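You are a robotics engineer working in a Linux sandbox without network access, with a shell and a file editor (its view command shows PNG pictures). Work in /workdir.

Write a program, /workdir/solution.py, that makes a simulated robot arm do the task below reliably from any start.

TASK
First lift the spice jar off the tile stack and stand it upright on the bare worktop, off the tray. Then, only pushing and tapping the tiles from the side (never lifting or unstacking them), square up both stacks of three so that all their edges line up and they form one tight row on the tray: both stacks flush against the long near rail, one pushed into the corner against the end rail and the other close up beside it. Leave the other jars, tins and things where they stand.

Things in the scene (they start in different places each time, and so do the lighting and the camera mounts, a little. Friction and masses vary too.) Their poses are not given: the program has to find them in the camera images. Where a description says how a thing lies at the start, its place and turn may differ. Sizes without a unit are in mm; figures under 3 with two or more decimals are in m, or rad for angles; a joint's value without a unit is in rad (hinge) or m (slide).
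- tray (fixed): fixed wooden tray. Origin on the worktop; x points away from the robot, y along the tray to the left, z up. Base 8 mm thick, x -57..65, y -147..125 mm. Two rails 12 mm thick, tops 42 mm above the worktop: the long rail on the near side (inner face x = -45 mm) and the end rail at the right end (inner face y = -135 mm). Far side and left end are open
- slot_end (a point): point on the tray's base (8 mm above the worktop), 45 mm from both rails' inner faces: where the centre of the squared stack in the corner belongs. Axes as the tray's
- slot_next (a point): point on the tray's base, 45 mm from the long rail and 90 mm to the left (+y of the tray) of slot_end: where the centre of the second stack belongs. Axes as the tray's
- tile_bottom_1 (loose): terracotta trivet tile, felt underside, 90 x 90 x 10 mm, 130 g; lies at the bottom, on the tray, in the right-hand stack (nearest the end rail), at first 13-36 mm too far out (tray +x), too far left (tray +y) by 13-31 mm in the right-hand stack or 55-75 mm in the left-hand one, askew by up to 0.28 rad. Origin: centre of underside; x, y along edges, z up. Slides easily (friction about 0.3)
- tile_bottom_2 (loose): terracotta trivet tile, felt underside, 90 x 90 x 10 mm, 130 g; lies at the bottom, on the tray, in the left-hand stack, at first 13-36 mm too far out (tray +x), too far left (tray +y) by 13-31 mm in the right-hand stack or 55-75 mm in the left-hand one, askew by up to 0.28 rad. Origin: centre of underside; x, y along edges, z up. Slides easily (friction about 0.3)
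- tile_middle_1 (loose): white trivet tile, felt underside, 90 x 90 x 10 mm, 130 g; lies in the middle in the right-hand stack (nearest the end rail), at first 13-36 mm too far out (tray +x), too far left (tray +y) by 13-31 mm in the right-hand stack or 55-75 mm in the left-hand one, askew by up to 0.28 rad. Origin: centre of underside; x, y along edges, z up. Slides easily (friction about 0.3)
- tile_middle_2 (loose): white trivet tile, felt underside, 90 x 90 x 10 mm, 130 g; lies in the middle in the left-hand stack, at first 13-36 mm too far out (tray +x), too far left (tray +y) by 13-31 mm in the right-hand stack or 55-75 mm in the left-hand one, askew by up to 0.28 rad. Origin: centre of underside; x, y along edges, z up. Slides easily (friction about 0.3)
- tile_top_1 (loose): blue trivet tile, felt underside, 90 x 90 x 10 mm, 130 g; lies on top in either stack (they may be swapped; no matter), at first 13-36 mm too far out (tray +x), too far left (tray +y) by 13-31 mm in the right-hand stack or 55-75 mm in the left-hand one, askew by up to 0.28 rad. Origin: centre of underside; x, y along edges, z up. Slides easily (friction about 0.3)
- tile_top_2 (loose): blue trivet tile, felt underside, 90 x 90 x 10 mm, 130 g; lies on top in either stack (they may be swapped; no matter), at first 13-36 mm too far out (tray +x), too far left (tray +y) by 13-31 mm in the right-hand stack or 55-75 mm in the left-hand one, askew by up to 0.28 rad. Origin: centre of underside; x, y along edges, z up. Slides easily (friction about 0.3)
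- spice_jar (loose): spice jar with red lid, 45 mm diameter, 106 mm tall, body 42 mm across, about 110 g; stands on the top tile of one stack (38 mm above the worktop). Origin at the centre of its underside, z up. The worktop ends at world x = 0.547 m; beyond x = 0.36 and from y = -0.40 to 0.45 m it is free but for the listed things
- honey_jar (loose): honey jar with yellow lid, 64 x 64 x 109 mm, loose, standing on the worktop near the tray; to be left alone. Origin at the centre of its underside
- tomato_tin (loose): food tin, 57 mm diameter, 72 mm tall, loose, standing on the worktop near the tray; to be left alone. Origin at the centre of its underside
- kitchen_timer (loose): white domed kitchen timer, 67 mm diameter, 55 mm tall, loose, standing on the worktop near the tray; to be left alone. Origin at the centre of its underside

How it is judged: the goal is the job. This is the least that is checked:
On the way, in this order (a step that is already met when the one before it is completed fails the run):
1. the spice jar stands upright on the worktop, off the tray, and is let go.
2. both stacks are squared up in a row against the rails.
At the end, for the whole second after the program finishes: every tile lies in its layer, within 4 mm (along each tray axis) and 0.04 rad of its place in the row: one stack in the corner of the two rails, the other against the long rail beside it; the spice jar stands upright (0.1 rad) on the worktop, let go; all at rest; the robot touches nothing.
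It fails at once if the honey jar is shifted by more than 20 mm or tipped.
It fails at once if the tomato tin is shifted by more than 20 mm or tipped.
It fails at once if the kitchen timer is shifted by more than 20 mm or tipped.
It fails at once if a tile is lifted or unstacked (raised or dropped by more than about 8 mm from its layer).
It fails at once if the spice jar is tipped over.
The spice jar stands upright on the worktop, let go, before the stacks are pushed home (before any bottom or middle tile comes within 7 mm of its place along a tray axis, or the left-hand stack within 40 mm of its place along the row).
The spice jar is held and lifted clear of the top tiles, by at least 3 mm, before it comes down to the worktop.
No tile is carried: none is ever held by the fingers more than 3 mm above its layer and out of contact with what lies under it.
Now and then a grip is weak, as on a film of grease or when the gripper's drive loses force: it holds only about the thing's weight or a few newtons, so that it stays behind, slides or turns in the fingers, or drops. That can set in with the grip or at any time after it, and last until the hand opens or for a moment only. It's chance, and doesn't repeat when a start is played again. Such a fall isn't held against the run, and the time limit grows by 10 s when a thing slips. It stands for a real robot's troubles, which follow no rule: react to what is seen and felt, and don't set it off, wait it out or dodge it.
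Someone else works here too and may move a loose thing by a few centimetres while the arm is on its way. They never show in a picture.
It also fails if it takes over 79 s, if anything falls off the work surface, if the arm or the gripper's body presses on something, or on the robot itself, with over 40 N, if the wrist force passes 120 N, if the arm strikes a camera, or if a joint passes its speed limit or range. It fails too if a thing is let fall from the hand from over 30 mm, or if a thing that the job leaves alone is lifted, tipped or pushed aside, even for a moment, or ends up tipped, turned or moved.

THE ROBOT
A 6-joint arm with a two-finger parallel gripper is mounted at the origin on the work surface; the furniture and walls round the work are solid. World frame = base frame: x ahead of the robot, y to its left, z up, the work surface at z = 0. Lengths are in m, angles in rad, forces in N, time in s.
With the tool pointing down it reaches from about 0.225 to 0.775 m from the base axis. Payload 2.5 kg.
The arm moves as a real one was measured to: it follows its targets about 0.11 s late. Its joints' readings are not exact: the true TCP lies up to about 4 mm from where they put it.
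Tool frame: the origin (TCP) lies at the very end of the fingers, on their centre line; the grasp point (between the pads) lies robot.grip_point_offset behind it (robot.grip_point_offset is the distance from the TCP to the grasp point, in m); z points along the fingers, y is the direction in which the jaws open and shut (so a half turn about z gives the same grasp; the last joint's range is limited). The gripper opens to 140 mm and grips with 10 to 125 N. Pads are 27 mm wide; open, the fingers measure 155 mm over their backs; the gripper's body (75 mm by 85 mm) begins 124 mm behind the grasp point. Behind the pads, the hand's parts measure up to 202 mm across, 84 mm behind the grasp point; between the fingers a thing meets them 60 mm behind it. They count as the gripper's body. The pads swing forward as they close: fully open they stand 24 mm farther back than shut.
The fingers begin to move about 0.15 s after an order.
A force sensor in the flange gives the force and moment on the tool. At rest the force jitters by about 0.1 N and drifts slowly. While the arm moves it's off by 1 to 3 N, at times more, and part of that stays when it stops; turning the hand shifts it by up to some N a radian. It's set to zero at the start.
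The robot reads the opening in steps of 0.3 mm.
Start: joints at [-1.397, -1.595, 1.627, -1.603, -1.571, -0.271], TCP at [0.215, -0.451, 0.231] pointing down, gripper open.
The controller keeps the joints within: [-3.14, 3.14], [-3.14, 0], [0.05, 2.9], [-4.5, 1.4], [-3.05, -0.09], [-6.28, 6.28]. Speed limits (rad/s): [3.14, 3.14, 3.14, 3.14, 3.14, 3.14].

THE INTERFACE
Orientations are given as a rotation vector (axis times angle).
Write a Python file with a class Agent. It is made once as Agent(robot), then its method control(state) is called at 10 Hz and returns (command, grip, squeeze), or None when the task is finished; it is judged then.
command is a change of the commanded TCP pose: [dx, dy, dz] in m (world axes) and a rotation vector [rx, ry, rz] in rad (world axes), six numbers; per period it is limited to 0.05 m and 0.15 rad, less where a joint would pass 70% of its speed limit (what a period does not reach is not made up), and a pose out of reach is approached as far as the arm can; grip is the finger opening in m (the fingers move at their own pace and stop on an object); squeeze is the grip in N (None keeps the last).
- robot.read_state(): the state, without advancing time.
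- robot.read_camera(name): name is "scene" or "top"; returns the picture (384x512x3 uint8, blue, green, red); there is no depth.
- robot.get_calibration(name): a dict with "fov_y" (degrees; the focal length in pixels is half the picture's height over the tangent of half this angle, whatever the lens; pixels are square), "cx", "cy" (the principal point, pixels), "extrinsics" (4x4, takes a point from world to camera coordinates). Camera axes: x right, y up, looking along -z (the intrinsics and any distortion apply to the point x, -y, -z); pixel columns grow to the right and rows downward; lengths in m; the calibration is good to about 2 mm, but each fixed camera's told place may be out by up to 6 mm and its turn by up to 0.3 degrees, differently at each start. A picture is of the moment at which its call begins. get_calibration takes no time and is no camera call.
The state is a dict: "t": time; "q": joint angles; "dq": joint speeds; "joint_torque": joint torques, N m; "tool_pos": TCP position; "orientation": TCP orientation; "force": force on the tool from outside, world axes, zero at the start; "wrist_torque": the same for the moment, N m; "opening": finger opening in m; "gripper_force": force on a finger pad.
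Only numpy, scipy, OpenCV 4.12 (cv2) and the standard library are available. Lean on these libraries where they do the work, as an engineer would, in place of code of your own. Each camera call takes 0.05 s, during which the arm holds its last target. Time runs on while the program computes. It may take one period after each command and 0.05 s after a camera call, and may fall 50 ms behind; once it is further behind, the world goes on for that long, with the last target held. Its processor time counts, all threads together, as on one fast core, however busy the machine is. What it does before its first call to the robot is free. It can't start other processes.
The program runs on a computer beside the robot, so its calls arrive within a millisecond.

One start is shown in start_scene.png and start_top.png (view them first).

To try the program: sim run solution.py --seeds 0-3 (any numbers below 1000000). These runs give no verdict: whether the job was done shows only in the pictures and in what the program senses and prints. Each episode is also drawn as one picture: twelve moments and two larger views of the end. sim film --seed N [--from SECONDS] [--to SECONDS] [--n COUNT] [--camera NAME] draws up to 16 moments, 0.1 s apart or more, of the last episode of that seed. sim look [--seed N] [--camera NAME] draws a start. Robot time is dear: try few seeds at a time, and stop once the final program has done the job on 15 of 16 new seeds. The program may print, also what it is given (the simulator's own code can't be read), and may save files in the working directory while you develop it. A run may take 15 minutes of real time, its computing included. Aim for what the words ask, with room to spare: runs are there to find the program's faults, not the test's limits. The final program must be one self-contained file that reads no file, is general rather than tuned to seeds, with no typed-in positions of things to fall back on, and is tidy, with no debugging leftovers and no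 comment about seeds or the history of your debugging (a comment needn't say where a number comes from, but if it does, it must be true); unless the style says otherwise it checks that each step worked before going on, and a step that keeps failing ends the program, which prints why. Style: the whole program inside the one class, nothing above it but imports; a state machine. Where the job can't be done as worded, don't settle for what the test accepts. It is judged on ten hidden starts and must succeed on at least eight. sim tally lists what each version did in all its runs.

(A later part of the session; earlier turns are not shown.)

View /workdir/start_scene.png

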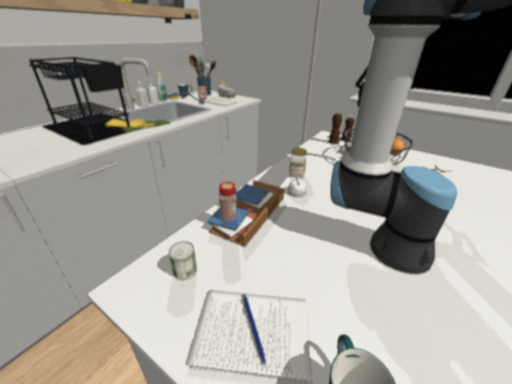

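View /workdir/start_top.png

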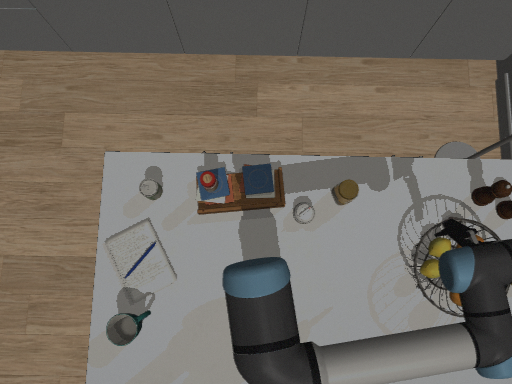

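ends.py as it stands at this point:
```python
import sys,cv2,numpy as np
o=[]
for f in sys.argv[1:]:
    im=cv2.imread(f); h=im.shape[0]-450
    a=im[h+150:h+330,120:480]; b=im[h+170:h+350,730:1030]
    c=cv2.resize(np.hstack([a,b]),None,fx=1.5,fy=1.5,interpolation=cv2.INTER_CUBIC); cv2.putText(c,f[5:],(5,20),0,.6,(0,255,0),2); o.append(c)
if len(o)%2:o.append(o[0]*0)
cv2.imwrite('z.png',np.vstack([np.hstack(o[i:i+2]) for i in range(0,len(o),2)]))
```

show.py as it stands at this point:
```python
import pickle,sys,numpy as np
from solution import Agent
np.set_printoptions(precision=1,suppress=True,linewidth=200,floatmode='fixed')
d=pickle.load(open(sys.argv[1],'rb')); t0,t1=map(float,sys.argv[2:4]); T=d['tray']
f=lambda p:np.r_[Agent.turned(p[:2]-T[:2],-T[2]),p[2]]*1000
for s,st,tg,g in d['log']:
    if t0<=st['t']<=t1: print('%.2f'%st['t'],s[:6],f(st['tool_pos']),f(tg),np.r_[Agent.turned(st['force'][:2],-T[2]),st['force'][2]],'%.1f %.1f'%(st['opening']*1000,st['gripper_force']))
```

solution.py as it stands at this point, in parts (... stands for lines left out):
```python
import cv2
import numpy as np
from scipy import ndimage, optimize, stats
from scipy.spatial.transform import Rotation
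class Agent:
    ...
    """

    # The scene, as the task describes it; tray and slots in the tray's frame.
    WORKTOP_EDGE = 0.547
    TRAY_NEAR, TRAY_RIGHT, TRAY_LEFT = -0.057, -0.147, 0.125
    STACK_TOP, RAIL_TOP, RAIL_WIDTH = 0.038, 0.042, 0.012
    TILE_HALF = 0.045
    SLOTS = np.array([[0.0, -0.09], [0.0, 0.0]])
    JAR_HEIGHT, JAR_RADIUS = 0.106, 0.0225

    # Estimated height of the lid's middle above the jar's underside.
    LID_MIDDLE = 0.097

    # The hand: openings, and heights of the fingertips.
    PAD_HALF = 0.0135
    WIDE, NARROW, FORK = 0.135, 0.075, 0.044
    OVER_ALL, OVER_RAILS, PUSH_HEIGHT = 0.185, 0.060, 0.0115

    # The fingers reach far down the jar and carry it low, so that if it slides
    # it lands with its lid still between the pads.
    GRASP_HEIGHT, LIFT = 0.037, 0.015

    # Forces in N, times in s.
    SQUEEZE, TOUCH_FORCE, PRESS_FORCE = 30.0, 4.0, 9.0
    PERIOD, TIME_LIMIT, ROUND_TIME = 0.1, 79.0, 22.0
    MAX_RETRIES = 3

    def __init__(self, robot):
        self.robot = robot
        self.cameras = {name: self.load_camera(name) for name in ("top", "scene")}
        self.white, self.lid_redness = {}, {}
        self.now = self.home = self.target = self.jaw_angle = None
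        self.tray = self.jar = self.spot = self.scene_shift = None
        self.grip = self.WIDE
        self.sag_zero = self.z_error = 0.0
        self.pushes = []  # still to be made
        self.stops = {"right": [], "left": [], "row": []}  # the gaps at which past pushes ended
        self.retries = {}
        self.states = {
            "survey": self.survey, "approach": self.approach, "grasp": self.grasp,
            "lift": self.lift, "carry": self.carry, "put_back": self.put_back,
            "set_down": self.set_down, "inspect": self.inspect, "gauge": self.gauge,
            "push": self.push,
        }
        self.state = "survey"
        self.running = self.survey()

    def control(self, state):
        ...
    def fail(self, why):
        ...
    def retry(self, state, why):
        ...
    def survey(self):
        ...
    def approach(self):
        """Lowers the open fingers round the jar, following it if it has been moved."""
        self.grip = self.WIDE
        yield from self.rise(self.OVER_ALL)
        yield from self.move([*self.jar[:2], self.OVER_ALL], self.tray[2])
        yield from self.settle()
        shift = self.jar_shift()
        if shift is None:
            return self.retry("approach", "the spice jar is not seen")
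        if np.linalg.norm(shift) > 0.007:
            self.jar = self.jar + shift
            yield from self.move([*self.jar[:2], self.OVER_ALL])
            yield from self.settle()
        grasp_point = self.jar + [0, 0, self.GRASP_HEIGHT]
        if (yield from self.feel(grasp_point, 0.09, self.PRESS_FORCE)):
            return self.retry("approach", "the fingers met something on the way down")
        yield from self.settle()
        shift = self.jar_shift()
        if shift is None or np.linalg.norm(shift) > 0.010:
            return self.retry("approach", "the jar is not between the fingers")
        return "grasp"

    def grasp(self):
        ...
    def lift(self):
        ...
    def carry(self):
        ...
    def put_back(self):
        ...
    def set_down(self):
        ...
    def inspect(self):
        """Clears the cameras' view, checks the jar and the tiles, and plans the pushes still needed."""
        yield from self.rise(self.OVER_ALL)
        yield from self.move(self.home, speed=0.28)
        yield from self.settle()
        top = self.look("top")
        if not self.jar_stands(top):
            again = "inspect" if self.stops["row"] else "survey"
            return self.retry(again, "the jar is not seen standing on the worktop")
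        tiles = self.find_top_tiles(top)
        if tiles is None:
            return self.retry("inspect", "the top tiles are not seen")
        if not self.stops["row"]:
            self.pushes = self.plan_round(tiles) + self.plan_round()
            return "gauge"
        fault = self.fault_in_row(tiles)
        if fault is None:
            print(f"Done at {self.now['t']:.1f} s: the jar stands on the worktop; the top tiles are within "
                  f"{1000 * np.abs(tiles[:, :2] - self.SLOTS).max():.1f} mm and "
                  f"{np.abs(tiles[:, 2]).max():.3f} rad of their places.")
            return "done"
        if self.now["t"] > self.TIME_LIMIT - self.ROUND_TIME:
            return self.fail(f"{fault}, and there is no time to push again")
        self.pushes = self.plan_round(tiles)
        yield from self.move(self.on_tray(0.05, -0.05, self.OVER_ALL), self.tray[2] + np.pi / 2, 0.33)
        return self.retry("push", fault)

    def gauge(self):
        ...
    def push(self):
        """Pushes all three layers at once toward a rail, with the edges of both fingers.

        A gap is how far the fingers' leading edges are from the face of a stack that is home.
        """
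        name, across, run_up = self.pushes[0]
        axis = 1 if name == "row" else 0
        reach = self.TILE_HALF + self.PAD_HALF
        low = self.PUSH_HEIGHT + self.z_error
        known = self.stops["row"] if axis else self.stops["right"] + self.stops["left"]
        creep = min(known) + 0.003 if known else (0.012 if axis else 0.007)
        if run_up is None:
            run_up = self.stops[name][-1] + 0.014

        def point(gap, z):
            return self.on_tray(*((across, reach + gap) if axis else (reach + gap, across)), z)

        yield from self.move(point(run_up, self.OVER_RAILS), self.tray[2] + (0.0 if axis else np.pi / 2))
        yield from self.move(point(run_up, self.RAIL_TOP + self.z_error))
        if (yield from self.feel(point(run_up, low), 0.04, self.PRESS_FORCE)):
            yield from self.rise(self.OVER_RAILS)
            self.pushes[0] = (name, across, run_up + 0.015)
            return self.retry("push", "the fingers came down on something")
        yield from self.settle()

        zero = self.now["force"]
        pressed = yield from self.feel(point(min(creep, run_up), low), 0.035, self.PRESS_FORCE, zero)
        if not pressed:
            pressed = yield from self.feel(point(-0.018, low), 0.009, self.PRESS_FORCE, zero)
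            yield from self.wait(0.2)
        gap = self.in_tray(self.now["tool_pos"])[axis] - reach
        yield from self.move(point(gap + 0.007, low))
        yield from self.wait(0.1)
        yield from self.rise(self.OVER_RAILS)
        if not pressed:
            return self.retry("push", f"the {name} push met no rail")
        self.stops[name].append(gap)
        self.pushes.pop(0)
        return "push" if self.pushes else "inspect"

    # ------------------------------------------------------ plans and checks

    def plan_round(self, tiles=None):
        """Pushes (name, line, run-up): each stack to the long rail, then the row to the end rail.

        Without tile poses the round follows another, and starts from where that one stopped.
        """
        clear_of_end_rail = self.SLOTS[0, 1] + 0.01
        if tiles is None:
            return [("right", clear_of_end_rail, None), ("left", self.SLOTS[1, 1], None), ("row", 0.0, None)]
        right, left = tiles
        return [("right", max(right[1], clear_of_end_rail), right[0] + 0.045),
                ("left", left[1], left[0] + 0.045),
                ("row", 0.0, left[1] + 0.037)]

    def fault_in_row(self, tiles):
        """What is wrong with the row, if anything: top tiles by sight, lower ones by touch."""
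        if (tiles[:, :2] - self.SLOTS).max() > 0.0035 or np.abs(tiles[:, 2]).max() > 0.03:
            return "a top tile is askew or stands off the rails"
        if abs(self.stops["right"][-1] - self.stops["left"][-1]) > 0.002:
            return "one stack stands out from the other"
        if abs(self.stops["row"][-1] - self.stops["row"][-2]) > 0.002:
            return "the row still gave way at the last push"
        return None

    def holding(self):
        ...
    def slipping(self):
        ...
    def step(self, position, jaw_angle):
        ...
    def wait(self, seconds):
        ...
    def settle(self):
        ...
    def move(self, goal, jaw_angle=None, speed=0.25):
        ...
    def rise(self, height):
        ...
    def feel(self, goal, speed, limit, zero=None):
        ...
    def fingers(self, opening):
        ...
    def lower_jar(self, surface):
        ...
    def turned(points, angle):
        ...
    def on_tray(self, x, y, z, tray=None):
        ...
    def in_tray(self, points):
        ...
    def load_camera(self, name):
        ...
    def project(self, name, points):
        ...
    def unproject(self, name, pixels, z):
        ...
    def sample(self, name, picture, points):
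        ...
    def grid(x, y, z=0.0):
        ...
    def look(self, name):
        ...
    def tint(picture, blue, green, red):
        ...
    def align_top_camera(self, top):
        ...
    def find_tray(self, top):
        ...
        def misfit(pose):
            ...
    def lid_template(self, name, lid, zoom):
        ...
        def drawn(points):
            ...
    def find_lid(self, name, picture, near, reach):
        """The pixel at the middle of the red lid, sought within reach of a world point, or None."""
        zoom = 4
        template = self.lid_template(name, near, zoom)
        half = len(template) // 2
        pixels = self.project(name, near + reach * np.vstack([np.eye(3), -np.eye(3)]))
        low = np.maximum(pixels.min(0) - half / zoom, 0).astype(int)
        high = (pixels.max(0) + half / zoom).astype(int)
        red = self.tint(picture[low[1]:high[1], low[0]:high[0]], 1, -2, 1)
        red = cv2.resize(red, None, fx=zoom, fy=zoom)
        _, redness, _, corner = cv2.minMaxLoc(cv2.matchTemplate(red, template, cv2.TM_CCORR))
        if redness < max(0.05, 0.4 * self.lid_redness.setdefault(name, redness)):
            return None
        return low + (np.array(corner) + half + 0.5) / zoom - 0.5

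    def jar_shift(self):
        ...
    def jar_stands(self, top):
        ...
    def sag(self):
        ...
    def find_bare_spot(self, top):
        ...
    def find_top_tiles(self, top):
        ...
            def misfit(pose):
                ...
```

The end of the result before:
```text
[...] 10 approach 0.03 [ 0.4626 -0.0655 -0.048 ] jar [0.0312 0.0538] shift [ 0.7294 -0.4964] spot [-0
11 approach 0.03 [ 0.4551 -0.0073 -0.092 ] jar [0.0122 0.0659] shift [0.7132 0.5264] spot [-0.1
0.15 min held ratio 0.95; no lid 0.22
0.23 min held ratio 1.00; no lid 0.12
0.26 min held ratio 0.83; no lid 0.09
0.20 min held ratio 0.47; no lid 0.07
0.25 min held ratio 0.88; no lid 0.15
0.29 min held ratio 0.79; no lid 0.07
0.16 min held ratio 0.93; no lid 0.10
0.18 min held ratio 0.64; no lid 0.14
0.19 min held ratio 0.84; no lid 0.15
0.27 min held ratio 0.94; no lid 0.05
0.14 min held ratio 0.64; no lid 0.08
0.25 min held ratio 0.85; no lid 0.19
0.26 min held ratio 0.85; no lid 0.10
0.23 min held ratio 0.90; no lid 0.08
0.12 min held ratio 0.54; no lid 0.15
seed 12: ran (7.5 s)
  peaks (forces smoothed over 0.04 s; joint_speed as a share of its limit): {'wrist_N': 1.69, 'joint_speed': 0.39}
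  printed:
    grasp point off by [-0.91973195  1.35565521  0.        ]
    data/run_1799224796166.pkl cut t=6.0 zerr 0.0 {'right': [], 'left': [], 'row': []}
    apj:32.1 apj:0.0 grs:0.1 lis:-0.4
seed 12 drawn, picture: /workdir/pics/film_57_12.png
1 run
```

```bash
cd /workdir; python3 - <<'E'
s=open('solution.py').read()
def rep(a,b):
    global s
    assert s.count(a)==1,a
    s=s.replace(a,b)
rep('max(0.05, 0.4 *','max(0.04, 0.3 *')
rep('self.OVER_ALL], self.tray[2])\n','self.OVER_ALL], self.grasp_angle())\n')
rep('''    def plan_round(''','''    def grasp_angle(self):
        """Jaws across the long rail, unless a finger would then hide most of the lid from the scene camera."""
        matrix = self.cameras["scene"]
        sight = self.jar + np.linalg.solve(matrix[:, :3], matrix[:, 3])
        broadside = np.arctan2(sight[0], -sight[1])
        return np.clip(self.tray[2], broadside - 0.8, broadside + 0.8)

    def plan_round(''')
open('solution.py','w').write(s)
E
md5sum solution.py; for r in 300-303 304-307; do sim run solution.py --seeds $r | grep -v drawn; done; python3 ends.py pics/film_*_30[0-7].png
```

View /workdir/z.png

```text
a1a01d1b70d499951de6efd9280e25dc  solution.py
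seed 300: ran (52.95 s)
  peaks (forces smoothed over 0.04 s; joint_speed as a share of its limit): {'wrist_N': 22.76, 'joint_speed': 0.51}
  printed:
    Done at 51.5 s: the jar stands on the worktop; the top tiles are within 1.0 mm and 0.006 rad of their places.
seed 301: ran (51.8 s)
  peaks (forces smoothed over 0.04 s; joint_speed as a share of its limit): {'wrist_N': 20.93, 'joint_speed': 0.49}
  printed:
    Done at 50.4 s: the jar stands on the worktop; the top tiles are within 2.0 mm and 0.005 rad of their places.
seed 302: ran (53.8 s)
  peaks (forces smoothed over 0.04 s; joint_speed as a share of its limit): {'wrist_N': 18.4, 'joint_speed': 0.52}
  printed:
    Done at 52.4 s: the jar stands on the worktop; the top tiles are within 2.0 mm and 0.012 rad of their places.
seed 303: ran (53.45 s)
  peaks (forces smoothed over 0.04 s; joint_speed as a share of its limit): {'wrist_N': 18.83, 'joint_speed': 0.52}
  printed:
    Done at 52.0 s: the jar stands on the worktop; the top tiles are within 2.2 mm and 0.005 rad of their places.
4 run
seed 304: ran (75.55 s)
  peaks (forces smoothed over 0.04 s; joint_speed as a share of its limit): {'wrist_N': 23.15, 'joint_speed': 0.52}
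  printed:
    Retrying from 'push' at 55.8 s: the row still gave way at the last push.
    Done at 74.2 s: the jar stands on the worktop; the top tiles are within 1.0 mm and 0.005 rad of their places.
seed 305: ran (53.3 s)
  peaks (forces smoothed over 0.04 s; joint_speed as a share of its limit): {'wrist_N': 22.81, 'joint_speed': 0.5}
  printed:
    Done at 51.9 s: the jar stands on the worktop; the top tiles are within 0.8 mm and 0.003 rad of their places.
seed 306: ran (52.05 s)
  peaks (forces smoothed over 0.04 s; joint_speed as a share of its limit): {'wrist_N': 25.59, 'joint_speed': 0.49}
  printed:
    Done at 50.6 s: the jar stands on the worktop; the top tiles are within 1.3 mm and 0.006 rad of their places.
seed 307: ran (53.7 s)
  peaks (forces smoothed over 0.04 s; joint_speed as a share of its limit): {'wrist_N': 23.87, 'joint_speed': 0.49}
  printed:
    Done at 52.3 s: the jar stands on the worktop; the top tiles are within 1.2 mm and 0.008 rad of their places.
4 run
```

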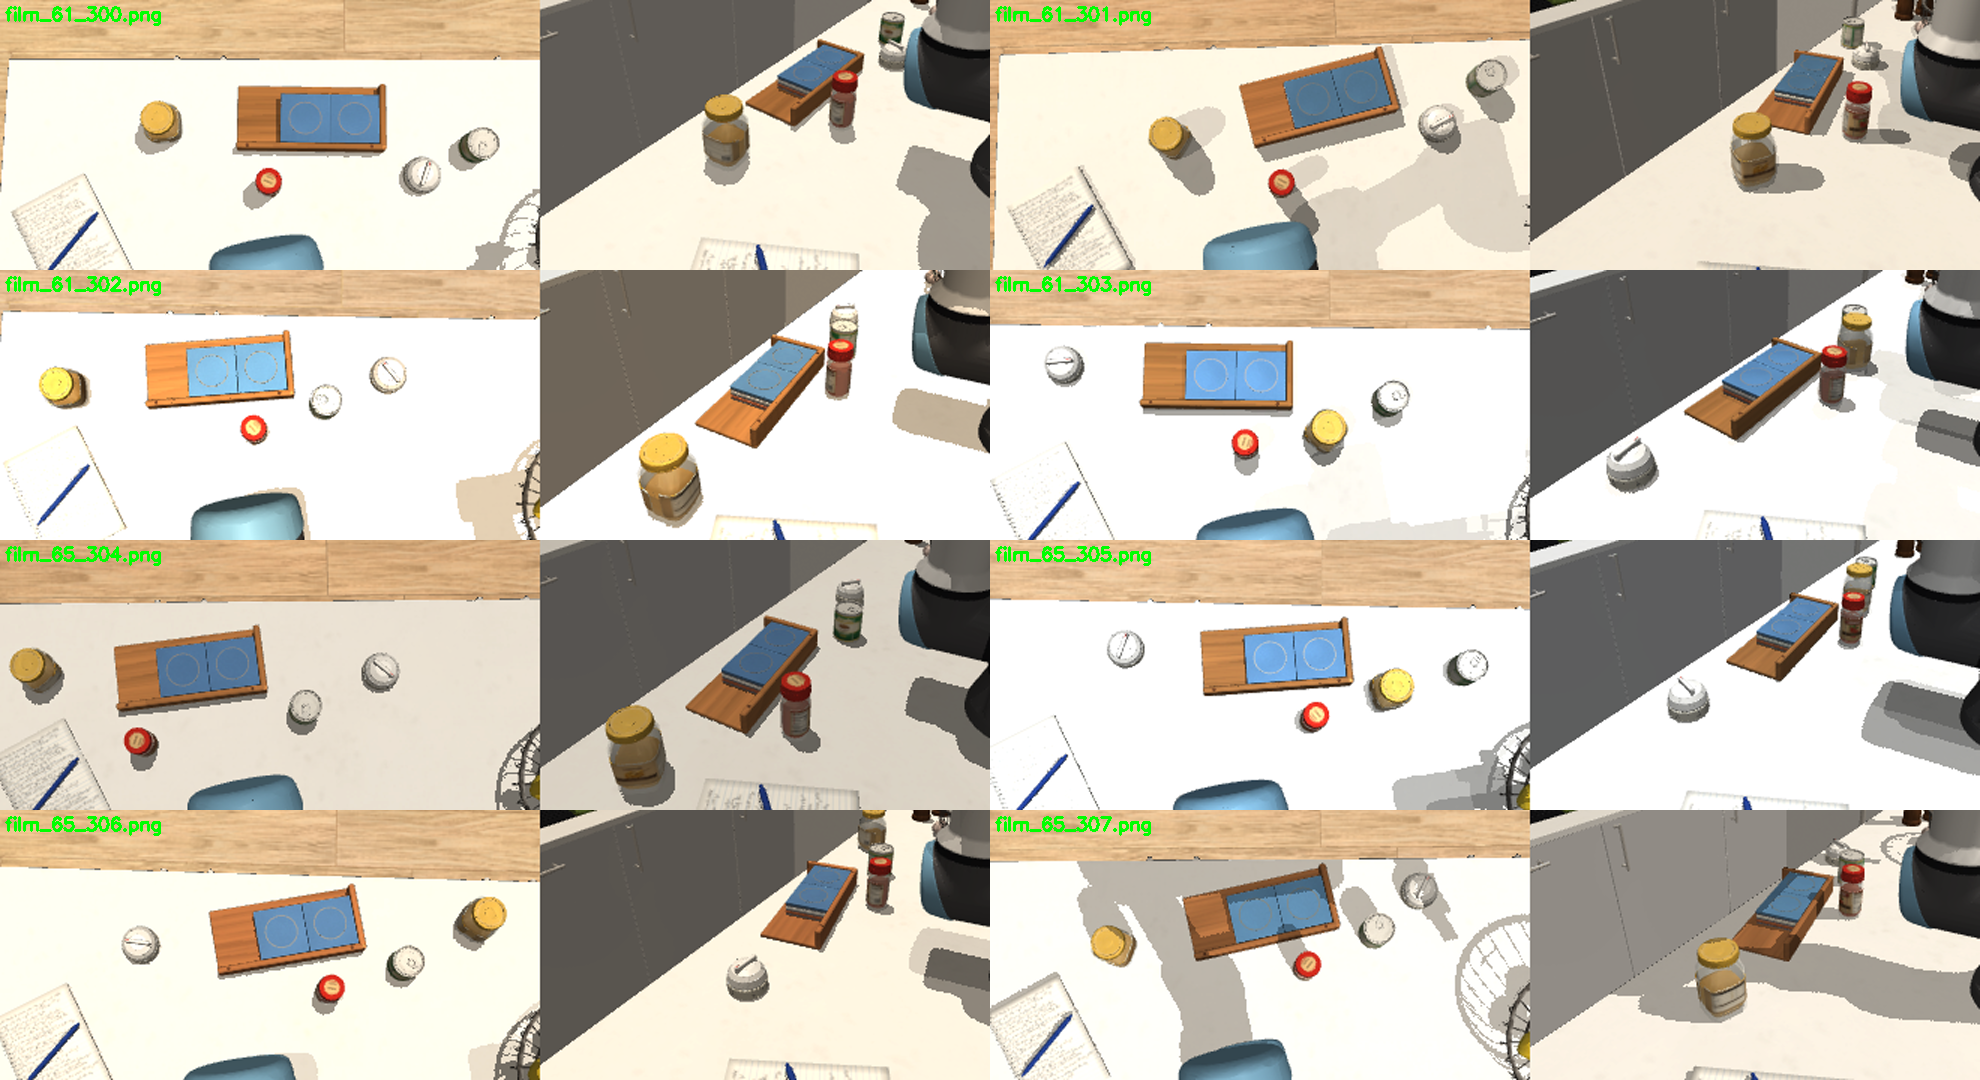

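```bash
cd /workdir; cat solution.py wrap.txt | sed 's/0.1, 79.0, 22.0/0.1, 60.0, 22.0/' > dev.py; sim run dev.py --seeds 304; python3 show.py $(ls data/run*|tail -1) 30 39 | cut -d' ' -f1,3-; cat > fr.py <<'E'
import pickle,glob,numpy as np
for fn in sorted(glob.glob('data/run*')):
    d=pickle.load(open(fn,'rb')); 
    if d['log'][-1][1]['t']<40: continue
    print(fn[-10:], np.round(np.percentile([st['gripper_force'] for s,st,_,_ in d['log'] if s in('push','square') and st['gripper_force']>0.1],[25,50,65]),1))
E
python3 fr.py
```

```text
seed 304: ran (55.15 s)
  peaks (forces smoothed over 0.04 s; joint_speed as a share of its limit): {'wrist_N': 23.15, 'joint_speed': 0.52}
  printed:
    tiles [ 16.8 -76.5 -88.   23.8  65.6 104.4]
    tiles [  0.5 -89.2   0.4   0.3  -1.1   3.9]
    Stopped in 'inspect' at 53.6 s: the row still gave way at the last push, and there is no time to push again.
    data/run_1799225022519.pkl failed t=53.6 zerr -3.1 {'right': [-1.9, -1.9], 'left': [6.9, -1.9], 'row': [-1.3, -6.8]}
    apj:1.1 apj:1.1 grs:0.2 lis:-0.1 cas:-0.5 cas:-0.1 cas:0.1 ses:-1.4 ses:-1.4 ses:-1.1 ses:-1.3 ses:-1.4 ses:-1.3 inj:2.2 inj:2.8
seed 304 drawn, picture: /workdir/pics/film_66_304.png
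1 run
30.05 [ -0.0 161.1  31.3] [  0.0 161.1  23.6] [-0.7  0.9  0.6] 44.1 0.0
30.15 [  0.0 161.1  27.5] [  0.0 161.1  19.8] [-0.4  0.4  0.3] 44.1 0.0
30.25 [  0.0 161.1  23.6] [  0.0 161.1  16.0] [-1.1  0.1 -0.1] 44.1 0.0
30.35 [  0.0 161.1  19.8] [  0.0 161.1  12.2] [-0.3  0.8  0.5] 44.1 0.0
30.45 [  0.0 161.1  16.0] [  0.0 161.1   8.4] [-0.4  0.6  0.5] 44.1 0.0
30.55 [  0.0 161.1  12.2] [  0.0 161.1   8.4] [-0.6  0.4  1.5] 44.1 0.0
30.65 [ -0.1 161.0   9.1] [  0.0 161.1   8.4] [-0.9  0.4  0.4] 44.1 0.0
30.75 [ -0.1 161.0   8.4] [  0.0 157.6   8.4] [-0.9 -0.1  0.5] 44.1 0.0
30.85 [  0.0 160.3   8.4] [  0.0 154.1   8.4] [-0.7  0.7  0.4] 44.1 0.0
30.95 [ -0.0 157.5   8.3] [  0.0 150.6   8.4] [-0.5  0.8  0.0] 44.1 0.0
31.05 [ -0.0 154.1   8.3] [  0.0 147.1   8.4] [-0.7  0.7 -0.1] 44.1 0.0
31.15 [ -0.0 150.7   8.3] [ -0.0 143.6   8.4] [-0.5  0.5  0.7] 44.1 0.0
31.25 [  0.0 147.2   8.4] [  0.0 140.2   8.4] [-1.2  0.0  0.1] 44.1 0.0
31.35 [  0.0 143.7   8.4] [  0.0 136.7   8.4] [-0.6  0.0  0.2] 44.1 0.0
31.45 [  0.0 140.2   8.4] [  0.0 133.2   8.4] [-0.7  0.8  0.1] 44.1 0.0
31.55 [  0.0 136.7   8.4] [  0.0 129.7   8.4] [-0.9  0.2 -0.2] 44.1 0.0
31.65 [  0.0 133.2   8.4] [  0.0 126.2   8.4] [-0.4  0.4 -0.1] 44.1 0.0
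31.75 [  0.0 129.8   8.4] [  0.0 122.7   8.4] [-0.9  0.0  0.3] 44.1 0.0
31.85 [  0.0 126.3   8.4] [ -0.0 119.3   8.4] [-1.2 -0.0 -0.4] 44.1 0.0
31.95 [  0.0 122.9   8.4] [  0.0 115.8   8.4] [-1.3  1.6 -0.9] 44.1 0.3
32.05 [  0.0 119.4   8.4] [  0.0 112.3   8.4] [-0.7  2.3 -0.3] 44.1 0.7
32.15 [  0.0 116.0   8.4] [ -0.0 108.8   8.4] [-0.8  2.0 -0.0] 44.1 0.6
32.25 [  0.0 112.5   8.4] [ -0.0 105.3   8.4] [-1.0  1.4 -0.3] 44.1 0.6
32.35 [  0.0 109.0   8.4] [  0.0 101.8   8.4] [-0.8  1.4  0.5] 44.1 0.6
32.45 [  0.0 105.5   8.4] [-0.0 98.4  8.4] [-0.0  1.0 -0.4] 44.1 0.6
32.55 [  0.0 102.0   8.4] [-0.0 94.9  8.4] [-0.5  1.9 -0.2] 44.1 0.6
32.65 [ 0.0 98.6  8.4] [ 0.0 91.4  8.4] [-0.1  1.9  0.6] 44.1 0.6
32.75 [ 0.0 95.1  8.4] [ 0.0 87.9  8.4] [-0.3  1.5  0.4] 44.1 0.6
32.85 [ 0.0 91.6  8.4] [-0.0 84.4  8.4] [0.2 1.5 0.5] 44.1 0.6
32.95 [ 0.0 88.1  8.4] [-0.0 80.9  8.4] [-0.9  1.7 -0.1] 44.1 0.6
33.05 [-0.1 84.7  8.3] [ 0.0 77.5  8.4] [-2.2  1.8  0.8] 44.1 1.1
33.15 [-0.0 81.3  8.4] [-0.0 74.0  8.4] [-1.6  2.5  0.0] 44.1 1.3
33.25 [-0.0 77.8  8.4] [-0.0 70.5  8.4] [-1.2  2.3 -0.7] 44.1 1.0
33.35 [-0.0 74.3  8.4] [-0.0 69.6  8.4] [-1.4  3.4  0.4] 44.1 1.0
33.45 [-0.0 71.4  8.4] [ 0.0 68.7  8.4] [-1.2  2.4  0.1] 44.1 1.0
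33.55 [-0.0 70.0  8.4] [-0.0 67.9  8.4] [-2.0  2.0 -0.2] 44.1 1.1
33.65 [-0.0 69.1  8.4] [-0.0 67.0  8.4] [-1.5  2.6  0.4] 44.1 1.2
33.75 [-0.1 68.2  8.4] [ 0.0 66.1  8.4] [-0.9  2.6  0.2] 44.1 1.2
33.85 [-0.1 67.3  8.4] [-0.0 65.2  8.4] [-1.2  2.2  0.7] 44.1 1.2
33.95 [-0.0 66.5  8.4] [-0.0 64.3  8.4] [-0.8  2.6  0.2] 44.1 1.4
34.05 [-0.0 65.6  8.4] [ 0.0 63.4  8.4] [-0.4  3.1 -0.1] 44.1 1.4
34.15 [-0.0 64.7  8.4] [ 0.0 62.6  8.4] [-0.9  3.3 -0.5] 44.1 1.4
34.25 [-0.0 63.8  8.4] [-0.0 61.7  8.4] [-0.6  3.4 -0.2] 44.1 1.4
34.35 [-0.0 62.9  8.4] [ 0.0 60.8  8.4] [-0.7  3.2  0.1] 44.1 1.4
34.45 [-0.0 62.1  8.4] [ 0.0 59.9  8.4] [-0.3  3.5  0.6] 44.1 1.4
34.55 [-0.0 61.2  8.4] [-0.0 59.0  8.4] [-0.7  2.9  0.3] 44.1 1.4
34.65 [-0.0 60.3  8.4] [ 0.0 58.1  8.4] [-0.9  3.4  0.3] 44.1 1.5
34.75 [-0.0 59.5  8.4] [ 0.0 57.3  8.4] [-0.5  3.9 -0.7] 44.1 1.7
34.85 [ 0.0 58.6  8.4] [-0.0 56.4  8.4] [-0.0  4.1 -0.4] 44.1 1.8
34.95 [ 0.0 57.9  8.4] [-0.0 55.5  8.4] [ 0.2  6.8 -0.7] 44.1 3.1
35.05 [ 0.0 57.5  8.4] [-0.0 55.5  8.4] [ 0.2 10.4 -1.5] 44.1 4.9
35.15 [-0.1 57.2  8.4] [-0.0 55.5  8.4] [-0.4 12.7 -1.3] 44.1 6.2
35.25 [-0.1 57.2  8.4] [ 0.0 59.8  8.4] [-0.4 13.4 -1.3] 44.1 6.4
35.35 [-0.1 57.7  8.4] [ 0.0 64.2  8.4] [-0.6  6.1 -0.6] 44.1 3.1
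35.45 [-0.0 60.0  8.4] [ 0.0 64.2  8.4] [-1.0  0.4 -0.3] 44.1 0.0
35.55 [ 0.0 63.3  8.4] [ 0.0 64.2 16.4] [-1.3  0.5  0.3] 44.1 0.0
35.65 [-0.3 64.0  9.9] [ 0.0 64.2 34.2] [-1.1  0.3 -0.8] 44.1 0.0
35.75 [-0.3 64.1 18.3] [ 0.0 64.2 51.9] [-2.1  0.6 -1.9] 44.1 0.0
35.85 [ 0.0 64.2 34.1] [ 0.0 64.2 60.0] [-1.1  0.3 -0.8] 44.1 0.0
35.95 [ 0.4 64.3 49.9] [ 0.7 62.7 60.0] [-1.2 -0.4  0.9] 44.1 0.0
36.05 [ 0.6 63.9 58.2] [ 2.7 58.7 60.0] [-0.6  0.2  1.3] 44.1 0.0
36.15 [ 1.1 62.2 59.9] [ 5.8 52.3 60.0] [-1.6  0.7  0.2] 44.1 0.0
36.25 [ 3.0 58.2 60.0] [ 9.9 44.0 60.0] [-0.9  0.3 -0.1] 44.1 0.0
36.35 [ 6.0 52.0 60.0] [14.7 34.1 60.0] [-1.6  0.5 -0.3] 44.1 0.0
36.45 [10.1 43.8 60.0] [20.2 23.0 60.0] [-0.9 -0.7  0.3] 44.1 0.0
36.55 [14.9 34.0 60.0] [26.1 11.0 60.0] [-1.1  0.6 -0.1] 44.1 0.0
36.65 [20.3 23.0 60.0] [32.2 -1.6 60.0] [-0.6 -0.5  0.5] 44.1 0.0
36.75 [26.1 11.1 60.0] [ 38.4 -14.3  60.0] [-1.3 -1.5  0.2] 44.1 0.0
36.85 [32.2 -1.4 60.0] [ 44.6 -26.8  60.0] [ 0.7 -1.8 -1.1] 44.1 0.0
36.95 [ 38.4 -14.0  60.0] [ 50.5 -38.8  60.0] [ 0.9 -1.0  0.2] 44.1 0.0
37.05 [ 44.5 -26.5  60.0] [ 55.9 -49.9  60.0] [ 1.9 -0.2  0.3] 44.1 0.0
37.15 [ 50.4 -38.4  60.0] [ 60.7 -59.8  60.0] [ 2.7 -0.1 -0.7] 44.1 0.0
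37.25 [ 55.8 -49.5  60.0] [ 64.8 -68.1  60.0] [ 3.8 -1.0 -0.6] 44.1 0.0
37.35 [ 60.6 -59.3  60.0] [ 67.9 -74.5  60.0] [ 2.5 -0.8 -0.4] 44.1 0.0
37.45 [ 64.6 -67.6  60.0] [ 69.9 -78.6  60.0] [ 1.9 -1.2 -0.9] 44.1 0.0
37.55 [ 67.7 -73.9  60.0] [ 70.6 -80.0  60.0] [ 2.0 -0.5 -2.1] 44.1 0.0
37.65 [ 69.6 -77.9  60.0] [ 70.6 -80.0  54.5] [ 2.9 -0.3  0.2] 44.1 0.0
37.75 [ 70.6 -79.7  59.0] [ 70.6 -80.0  44.3] [ 2.3 -0.4  1.0] 44.1 0.0
37.85 [ 70.8 -80.0  53.5] [ 70.6 -80.0  38.9] [ 2.9 -0.3  1.0] 44.1 0.0
37.95 [ 70.6 -80.0  45.2] [ 70.6 -80.0  35.0] [ 2.5 -0.5  0.5] 44.1 0.0
38.05 [ 70.6 -80.0  39.4] [ 70.6 -80.0  31.2] [ 3.2 -0.4 -0.3] 44.1 0.0
38.15 [ 70.7 -80.0  35.2] [ 70.6 -80.0  27.4] [ 3.2 -0.3 -0.1] 44.1 0.0
38.25 [ 70.6 -80.0  31.3] [ 70.6 -80.0  23.6] [ 2.6 -0.1 -0.5] 44.1 0.0
38.35 [ 70.6 -80.0  27.5] [ 70.6 -80.0  19.8] [ 2.5 -0.9 -0.7] 44.1 0.0
38.45 [ 70.6 -80.0  23.6] [ 70.6 -80.0  16.0] [ 2.4 -1.0 -0.2] 44.1 0.0
38.55 [ 70.6 -80.0  19.8] [ 70.6 -80.0  12.2] [ 2.5 -0.1 -0.1] 44.1 0.0
38.65 [ 70.6 -80.0  16.0] [ 70.6 -80.0   8.4] [ 2.6 -0.7  0.5] 44.1 0.0
38.75 [ 70.7 -80.0  12.2] [ 70.6 -80.0   8.4] [ 2.4 -1.1  0.2] 44.1 0.3
38.85 [ 70.7 -80.0   9.2] [ 70.6 -80.0   8.4] [ 3.1 -0.4  0.6] 44.1 0.6
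38.95 [ 70.8 -80.0   8.5] [ 67.9 -80.0   8.4] [2.6 0.0 0.5] 44.1 0.5
597801.pkl [0.8 1.1 1.7]
797670.pkl [0.8 1.5 1.6]
799700.pkl [0.7 1.2 1.5]
801787.pkl [0.7 1.2 1.7]
809037.pkl [0.7 1.3 1.6]
446628.pkl [0.7 1.3 1.3]
485480.pkl [0.9 1.6 1.8]
022519.pkl [0.7 1.4 1.5]
```

```bash
cd /workdir; f=$(ls data/run*|tail -1); python3 show.py $f 24.5 28 | cut -d' ' -f1,3-; echo; python3 show.py $f 38.6 46 | cut -d' ' -f1,3-; python3 - <<E
import pickle,cv2,numpy as np
from solution import Agent
d=pickle.load(open('$f','rb')); a=Agent.__new__(Agent); a.cameras=d['cams']; a.tray=d['tray']
im=[p[3] for p in d['pics'] if p[2]=='top'][1]
cv2.imwrite('z.png',a.sample('top',im,a.on_tray(np.arange(.12,-.08,-.0004)[:,None],np.arange(.16,-.17,-.0004)[None],.03)))
E
sim film --seed 304 --from 25 --to 40 --n 12 --camera scene
```

View /workdir/z.png

```text
24.55 [127.3  65.6  23.6] [127.3  65.6  16.0] [ 3.1 -1.6 -0.1] 44.1 0.0
24.65 [127.3  65.6  19.8] [127.3  65.6  12.2] [ 2.8 -0.6  0.4] 44.1 0.0
24.75 [127.3  65.6  16.0] [127.3  65.6   8.4] [ 1.7 -0.5  0.9] 44.1 0.0
24.85 [127.3  65.6  12.2] [127.3  65.6   8.4] [ 2.8 -0.3  0.1] 44.1 0.0
24.95 [127.2  65.5   9.1] [127.3  65.6   8.4] [ 2.7 -1.2 -0.7] 44.1 0.0
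25.05 [127.2  65.6   8.4] [123.9  65.6   8.4] [ 2.2 -1.2  0.4] 44.1 0.0
25.15 [126.6  65.5   8.3] [120.5  65.6   8.4] [ 2.5 -0.2 -0.2] 44.1 0.0
25.25 [123.8  65.5   8.3] [117.1  65.6   8.4] [ 2.7 -0.5 -0.2] 44.1 0.0
25.35 [120.5  65.6   8.3] [113.7  65.6   8.4] [ 3.3 -0.9 -0.5] 44.1 0.0
25.45 [117.2  65.6   8.3] [110.4  65.6   8.4] [ 3.1 -0.4  0.7] 44.1 0.0
25.55 [113.8  65.6   8.4] [107.0  65.6   8.4] [ 3.4 -0.2  0.7] 44.1 0.0
25.65 [110.4  65.6   8.4] [103.6  65.6   8.4] [ 2.5 -0.6  0.6] 44.1 0.0
25.75 [107.0  65.6   8.4] [100.2  65.6   8.4] [ 2.5 -0.4 -0.4] 44.1 0.0
25.85 [103.6  65.6   8.4] [96.8 65.6  8.4] [ 2.4 -1.0  0.5] 44.1 0.0
25.95 [100.3  65.6   8.4] [93.5 65.6  8.4] [ 2.9  0.1 -0.4] 44.1 0.0
26.05 [96.9 65.6  8.4] [90.1 65.6  8.4] [ 2.9 -0.4  0.2] 44.1 0.0
26.15 [93.5 65.6  8.4] [86.7 65.6  8.4] [2.7 0.0 0.6] 44.1 0.0
26.25 [90.1 65.6  8.4] [83.3 65.6  8.4] [ 3.4 -0.4 -0.9] 44.1 0.0
26.35 [86.7 65.6  8.4] [79.9 65.6  8.4] [ 3.1 -1.3 -0.1] 44.1 0.0
26.45 [83.3 65.6  8.4] [76.5 65.6  8.4] [ 3.0  0.1 -0.2] 44.1 0.0
26.55 [80.0 65.6  8.4] [73.2 65.6  8.4] [ 3.2 -0.7 -0.5] 44.1 0.2
26.65 [76.7 65.5  8.4] [69.8 65.6  8.4] [ 3.5 -0.5  0.1] 44.1 0.4
26.75 [73.3 65.5  8.4] [66.4 65.6  8.4] [ 3.8 -0.3 -0.2] 44.1 0.5
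26.85 [70.0 65.5  8.4] [63.0 65.6  8.4] [ 3.1 -0.5 -0.6] 44.1 0.5
26.95 [66.8 65.6  8.5] [59.6 65.6  8.4] [ 8.4  0.4 -1.5] 44.1 2.9
27.05 [65.4 65.9  9.4] [66.0 65.6  8.4] [22.7  3.4 -1.1] 44.1 9.0
27.15 [65.2 66.1 10.2] [72.4 65.6  8.4] [22.0  4.1 -0.7] 44.1 8.8
27.25 [67.0 65.6  8.9] [72.4 65.6  8.4] [ 2.2 -0.0 -0.7] 44.1 0.0
27.35 [71.1 65.5  8.5] [72.4 65.6 16.4] [ 3.4  0.1 -0.8] 44.1 0.0
27.45 [71.9 65.5  9.8] [72.4 65.6 34.2] [ 3.0 -0.6 -1.5] 44.1 0.0
27.55 [72.0 65.5 18.2] [72.4 65.6 51.9] [ 2.2 -1.2 -2.2] 44.1 0.0
27.65 [72.3 65.5 34.0] [72.4 65.6 60.0] [ 1.9  0.7 -0.9] 44.1 0.0
27.75 [72.7 65.6 49.9] [71.6 66.5 60.0] [ 2.4 -1.1  2.2] 44.1 0.0
27.85 [72.6 65.9 58.2] [69.6 69.2 60.0] [ 2.8 -0.5  1.6] 44.1 0.0
27.95 [71.5 66.9 59.9] [66.4 73.4 60.0] [ 3.2 -1.3 -0.4] 44.1 0.0

38.65 [ 70.6 -80.0  16.0] [ 70.6 -80.0   8.4] [ 2.6 -0.7  0.5] 44.1 0.0
38.75 [ 70.7 -80.0  12.2] [ 70.6 -80.0   8.4] [ 2.4 -1.1  0.2] 44.1 0.3
38.85 [ 70.7 -80.0   9.2] [ 70.6 -80.0   8.4] [ 3.1 -0.4  0.6] 44.1 0.6
38.95 [ 70.8 -80.0   8.5] [ 67.9 -80.0   8.4] [2.6 0.0 0.5] 44.1 0.5
39.05 [ 70.3 -80.0   8.5] [ 65.1 -80.0   8.4] [5.0 0.7 0.1] 44.1 1.2
39.15 [ 68.2 -79.9   8.5] [ 62.4 -80.0   8.4] [ 5.3  0.6 -0.6] 44.1 1.4
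39.25 [ 65.6 -79.9   8.5] [ 59.6 -80.0   8.4] [ 5.9  1.6 -0.7] 44.1 1.5
39.35 [ 62.9 -79.8   8.6] [ 58.8 -80.0   8.4] [5.6 1.0 0.2] 44.1 1.5
39.45 [ 60.6 -79.9   8.6] [ 57.9 -80.0   8.4] [5.6 0.0 0.2] 44.1 1.4
39.55 [ 59.3 -79.9   8.6] [ 57.0 -80.0   8.4] [5.7 0.9 0.2] 44.1 1.4
39.65 [ 58.4 -79.9   8.6] [ 56.2 -80.0   8.4] [ 6.0  0.1 -0.3] 44.1 1.5
39.75 [ 57.5 -79.9   8.6] [ 55.3 -80.0   8.4] [ 6.2  0.2 -0.2] 44.1 1.6
39.85 [ 56.9 -80.0   8.7] [ 54.4 -80.0   8.4] [ 9.8 -0.2 -2.2] 44.1 3.6
39.95 [ 56.7 -80.0   9.0] [ 54.4 -80.0   8.4] [14.9 -0.0 -2.8] 44.1 6.2
40.05 [ 56.6 -80.1   9.3] [ 54.4 -80.0   8.4] [18.1  0.0 -2.7] 44.1 7.9
40.15 [ 56.6 -80.1   9.4] [ 59.0 -80.0   8.4] [18.4  0.5 -2.4] 44.1 8.1
40.25 [ 56.9 -80.0   9.1] [ 63.6 -80.0   8.4] [ 8.0  0.4 -0.9] 44.1 3.0
40.35 [ 59.1 -80.0   8.4] [ 63.6 -80.0   8.4] [ 2.2 -1.0 -0.6] 44.1 0.0
40.45 [ 62.7 -80.0   8.4] [ 63.6 -80.0  16.4] [ 2.7  0.1 -0.4] 44.1 0.0
40.55 [ 63.2 -80.0   9.8] [ 63.6 -80.0  34.2] [ 2.5 -0.6 -1.9] 44.1 0.0
40.65 [ 63.2 -80.0  18.2] [ 63.6 -80.0  51.9] [ 2.0 -0.8 -1.7] 44.1 0.0
40.75 [ 63.6 -80.0  34.1] [ 63.6 -80.0  60.0] [ 2.7 -0.7 -1.3] 44.1 0.0
40.85 [ 64.0 -80.1  49.9] [ 65.2 -71.7  60.0] [ 2.5 -1.1  0.5] 44.1 0.0
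40.95 [ 64.4 -78.4  58.2] [ 69.1 -51.8  60.0] [ 3.6 -1.4  0.8] 44.1 0.0
41.05 [ 66.0 -69.3  59.8] [ 73.8 -28.2  60.0] [ 2.8 -1.9  0.9] 44.1 0.0
41.15 [ 69.6 -51.2  60.0] [77.7 -8.3 60.0] [ 3.0 -1.5  0.8] 44.1 0.0
41.25 [ 73.9 -29.3  60.1] [79.4 -0.0 60.0] [ 3.8  0.7 -0.1] 44.1 0.0
41.35 [ 77.3 -11.1  60.0] [79.4 -0.0 54.5] [3.3 0.0 1.4] 44.1 0.0
41.45 [79.1 -2.1 59.0] [79.4 -0.0 44.3] [ 3.1 -0.6  0.3] 44.1 0.0
41.55 [79.5 -0.2 53.5] [79.4 -0.0 38.9] [ 2.4 -0.9  1.1] 44.1 0.0
41.65 [79.3 -0.0 45.2] [79.4 -0.0 35.0] [ 2.1 -0.0 -0.8] 44.1 0.0
41.75 [79.3 -0.0 39.3] [79.4 -0.0 31.2] [ 2.3 -0.4  1.3] 44.1 0.0
41.85 [79.4  0.0 35.2] [79.4 -0.0 27.4] [ 2.9 -0.9  0.7] 44.1 0.0
41.95 [79.4  0.0 31.3] [79.4 -0.0 23.6] [ 3.1 -0.4 -0.1] 44.1 0.0
42.05 [79.4  0.0 27.5] [79.4 -0.0 19.8] [ 2.3 -0.9 -0.3] 44.1 0.0
42.15 [79.4  0.0 23.6] [79.4 -0.0 16.0] [ 2.4 -0.6  0.6] 44.1 0.0
42.25 [79.4  0.0 19.8] [79.4 -0.0 12.2] [ 2.5 -0.3  0.5] 44.1 0.0
42.35 [79.4 -0.0 16.0] [79.4 -0.0  8.4] [ 2.9 -1.1  0.9] 44.1 0.0
42.45 [79.4  0.0 12.2] [79.4 -0.0  8.4] [ 2.8 -0.8 -0.2] 44.1 0.0
42.55 [79.2 -0.0  9.1] [79.4 -0.0  8.4] [ 2.5 -0.9 -0.4] 44.1 0.0
42.65 [79.3 -0.0  8.4] [76.1  0.0  8.4] [ 2.2 -0.7  0.1] 44.1 0.0
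42.75 [78.7 -0.0  8.4] [72.8 -0.0  8.4] [ 3.1 -1.3 -0.1] 44.1 0.0
42.85 [76.1 -0.0  8.4] [69.5 -0.0  8.4] [ 4.4 -0.1 -0.5] 44.1 0.4
42.95 [73.0  0.0  8.4] [66.2  0.0  8.4] [ 4.4 -0.6 -0.2] 44.1 0.7
43.05 [69.8  0.1  8.5] [62.9 -0.0  8.4] [ 4.5  0.7 -0.3] 44.1 1.1
43.15 [66.6  0.1  8.5] [59.6 -0.0  8.4] [ 4.0  0.6 -0.7] 44.1 1.1
43.25 [63.3  0.1  8.5] [58.7  0.0  8.4] [ 5.0  0.3 -0.6] 44.1 1.1
43.35 [60.5  0.1  8.6] [57.9 -0.0  8.4] [ 5.0  0.9 -0.5] 44.1 1.0
43.45 [59.2  0.1  8.6] [57.0 -0.0  8.4] [4.8 0.6 0.0] 44.1 1.1
43.55 [58.3  0.1  8.6] [56.1  0.0  8.4] [ 5.3  0.5 -0.2] 44.1 1.2
43.65 [57.4  0.1  8.6] [55.3 -0.0  8.4] [ 5.6  0.6 -0.4] 44.1 1.2
43.75 [56.8  0.2  8.7] [54.4 -0.0  8.4] [ 9.6  1.3 -1.7] 44.1 3.5
43.85 [56.7  0.2  9.0] [54.4 -0.0  8.4] [14.5  2.0 -1.5] 44.1 5.9
43.95 [56.6  0.3  9.3] [54.4 -0.0  8.4] [17.7  2.6 -2.0] 44.1 7.6
44.05 [56.6  0.2  9.4] [59.0 -0.0  8.4] [18.3  2.6 -2.2] 44.1 7.8
44.15 [56.9  0.2  9.2] [63.6 -0.0  8.4] [ 8.9  0.8 -0.6] 44.1 3.0
44.25 [59.1  0.0  8.4] [63.6 -0.0  8.4] [ 2.8 -0.3  0.8] 44.1 0.0
44.35 [62.6 -0.0  8.4] [63.6 -0.0 16.4] [ 2.9 -0.6  0.5] 44.1 0.0
44.45 [63.2 -0.0  9.8] [63.6 -0.0 34.2] [ 2.4 -0.5 -1.7] 44.1 0.0
44.55 [63.2 -0.0 18.2] [63.6 -0.0 51.9] [ 2.7 -0.7 -2.3] 44.1 0.0
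44.65 [63.6 -0.0 34.1] [63.6 -0.0 60.0] [ 3.0 -1.3 -0.6] 44.1 0.0
44.75 [64.0  0.0 49.9] [62.9  0.7 60.0] [ 3.0 -0.9  0.4] 44.1 0.0
44.85 [63.9  0.1 58.2] [61.1  2.7 60.0] [ 1.9 -0.0  1.2] 44.1 0.0
44.95 [62.9  1.0 59.8] [58.3  5.9 60.0] [ 2.9 -0.7 -1.2] 44.1 0.0
45.05 [61.0  3.0 60.0] [54.7 10.0 60.0] [ 2.6 -1.3  0.3] 44.1 0.0
45.15 [58.2  6.1 60.0] [50.3 14.9 60.0] [ 3.3 -0.1  0.4] 44.1 0.0
45.25 [54.5 10.1 60.0] [45.4 20.3 60.0] [ 1.9 -1.5 -0.2] 44.1 0.0
45.35 [50.2 14.9 60.0] [40.1 26.3 60.0] [ 2.1 -1.1 -0.8] 44.1 0.0
45.45 [45.4 20.4 60.0] [34.6 32.5 60.0] [ 1.2 -0.8 -0.5] 44.1 0.0
45.55 [40.1 26.3 60.0] [29.0 38.7 60.0] [ 2.1 -0.9 -0.1] 44.1 0.0
45.65 [34.6 32.4 60.0] [23.5 44.9 60.0] [ 2.1 -1.0 -0.0] 44.1 0.0
45.75 [29.1 38.7 60.0] [18.2 50.8 60.0] [-0.1 -1.8  0.4] 44.1 0.0
45.85 [23.6 44.8 60.0] [13.3 56.3 60.0] [ 1.4 -0.5  0.2] 44.1 0.0
45.95 [18.3 50.7 60.0] [ 8.9 61.2 60.0] [0.8 0.1 0.4] 44.1 0.0
picture: /workdir/pics/part_0_304.png
```

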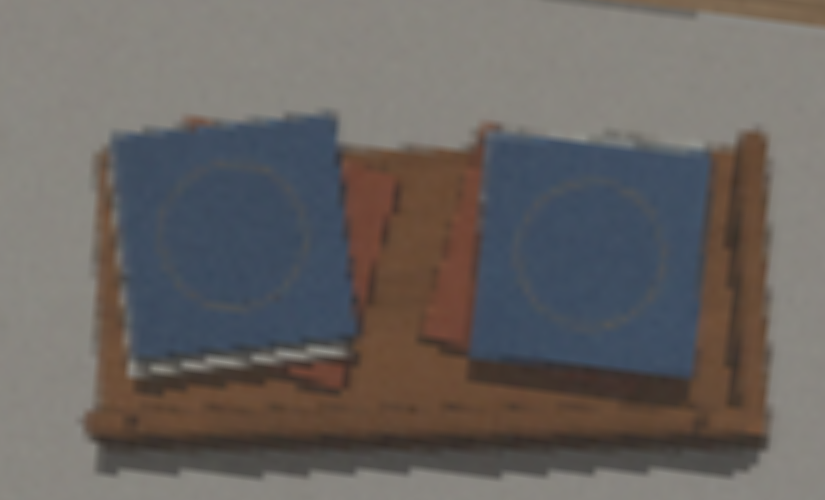

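```bash
cd /workdir; python3 - <<'E'
s=open('solution.py').read()
def rep(a,b):
    global s
    assert s.count(a)==1,a
    s=s.replace(a,b)
rep('''    SLOTS = np.array([[0.0, -0.09], [0.0, 0.0]])
''','''    SLOTS = np.array([[0.0, -0.09], [0.0, 0.0]])
    MEAN_OFFSETS = np.array([0.022, 0.065])  # middle of the range by which tiles start left of their slots
''')
rep('''    GRASP_HEIGHT, LIFT = 0.037, 0.015
''','''    GRASP_HEIGHT, LIFT = 0.037, 0.015

    # The line of a push, in tray y, that still keeps the fingers clear of the end rail.
    RIGHTMOST_LINE = -0.08
''')
rep('''        self.retries = {}
''','''        self.unwedged = set()  # stacks that have had a second try at a push
        self.retries = {}
''')
rep('self.stops[name][-1] + 0.014','self.stops[name][-1] + 0.02')
rep('''        gap = self.in_tray(self.now["tool_pos"])[axis] - reach
''','''        gap = self.in_tray(self.now["tool_pos"])[axis] - reach
        sideways = self.turned((self.now["force"] - zero)[:2], -self.tray[2])[1]
''')
rep('''        self.stops[name].append(gap)
''','''        self.stops[name].append(gap)
        if not axis and gap > min(known, default=0.0) + 0.0025 and name not in self.unwedged:
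            # A tile's corner caught between the fingers presses the outer one outward; the line moves inward.
            self.unwedged.add(name)
            self.pushes[0] = (name, max(across - 0.014 * np.sign(sideways), self.RIGHTMOST_LINE), gap + 0.025)
            return self.retry("push", f"the {name} stack wedged short of the rail")
''')
a=s.index('        clear_of_end_rail = '); b=s.index('    def fault_in_row')
s=s[:a]+'''        if tiles is None:
            return [("right", self.RIGHTMOST_LINE, None), ("left", self.SLOTS[1, 1], None), ("row", 0.0, None)]
        # The lower tiles are hidden, so the line leans from the top tile toward where they tend to lie.
        lines = np.clip(self.SLOTS[:, 1] + self.MEAN_OFFSETS, tiles[:, 1] - 0.01, tiles[:, 1] + 0.01)
        return [("right", max(lines[0], self.RIGHTMOST_LINE), tiles[0, 0] + 0.045),
                ("left", lines[1], tiles[1, 0] + 0.045),
                ("row", 0.0, tiles[1, 1] + 0.037)]

'''+s[b:]
open('solution.py','w').write(s)
E
cat solution.py wrap.txt > dev.py; sim run dev.py --seeds 304
```

```text
seed 304: ran (60.4 s)
  peaks (forces smoothed over 0.04 s; joint_speed as a share of its limit): {'wrist_N': 23.19, 'joint_speed': 0.52}
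  printed:
    tiles [ 16.9 -76.5 -85.8  23.8  65.5 104.3]
    Retrying from 'push' at 28.9 s: the left stack wedged short of the rail.
    tiles [  0.8 -89.2   1.3   0.3  -1.    2.8]
    Done at 58.9 s: the jar stands on the worktop; the top tiles are within 1.0 mm and 0.003 rad of their places.
    data/run_1799225136342.pkl done t=58.9 zerr -3.1 {'right': [-1.9, -1.9], 'left': [6.8, -2.0, -1.9], 'row': [-6.6, -6.8]}
    apj:1.1 apj:1.1 grs:0.2 lis:-0.1 cas:-0.5 cas:-0.1 cas:0.1 ses:-1.4 ses:-1.4 ses:-1.9 ses:-2.1 ses:-1.4 ses:-2.1 ses:-8.4 inj:2.7 inj:2.7
seed 304 drawn, picture: /workdir/pics/film_67_304.png
1 run
```

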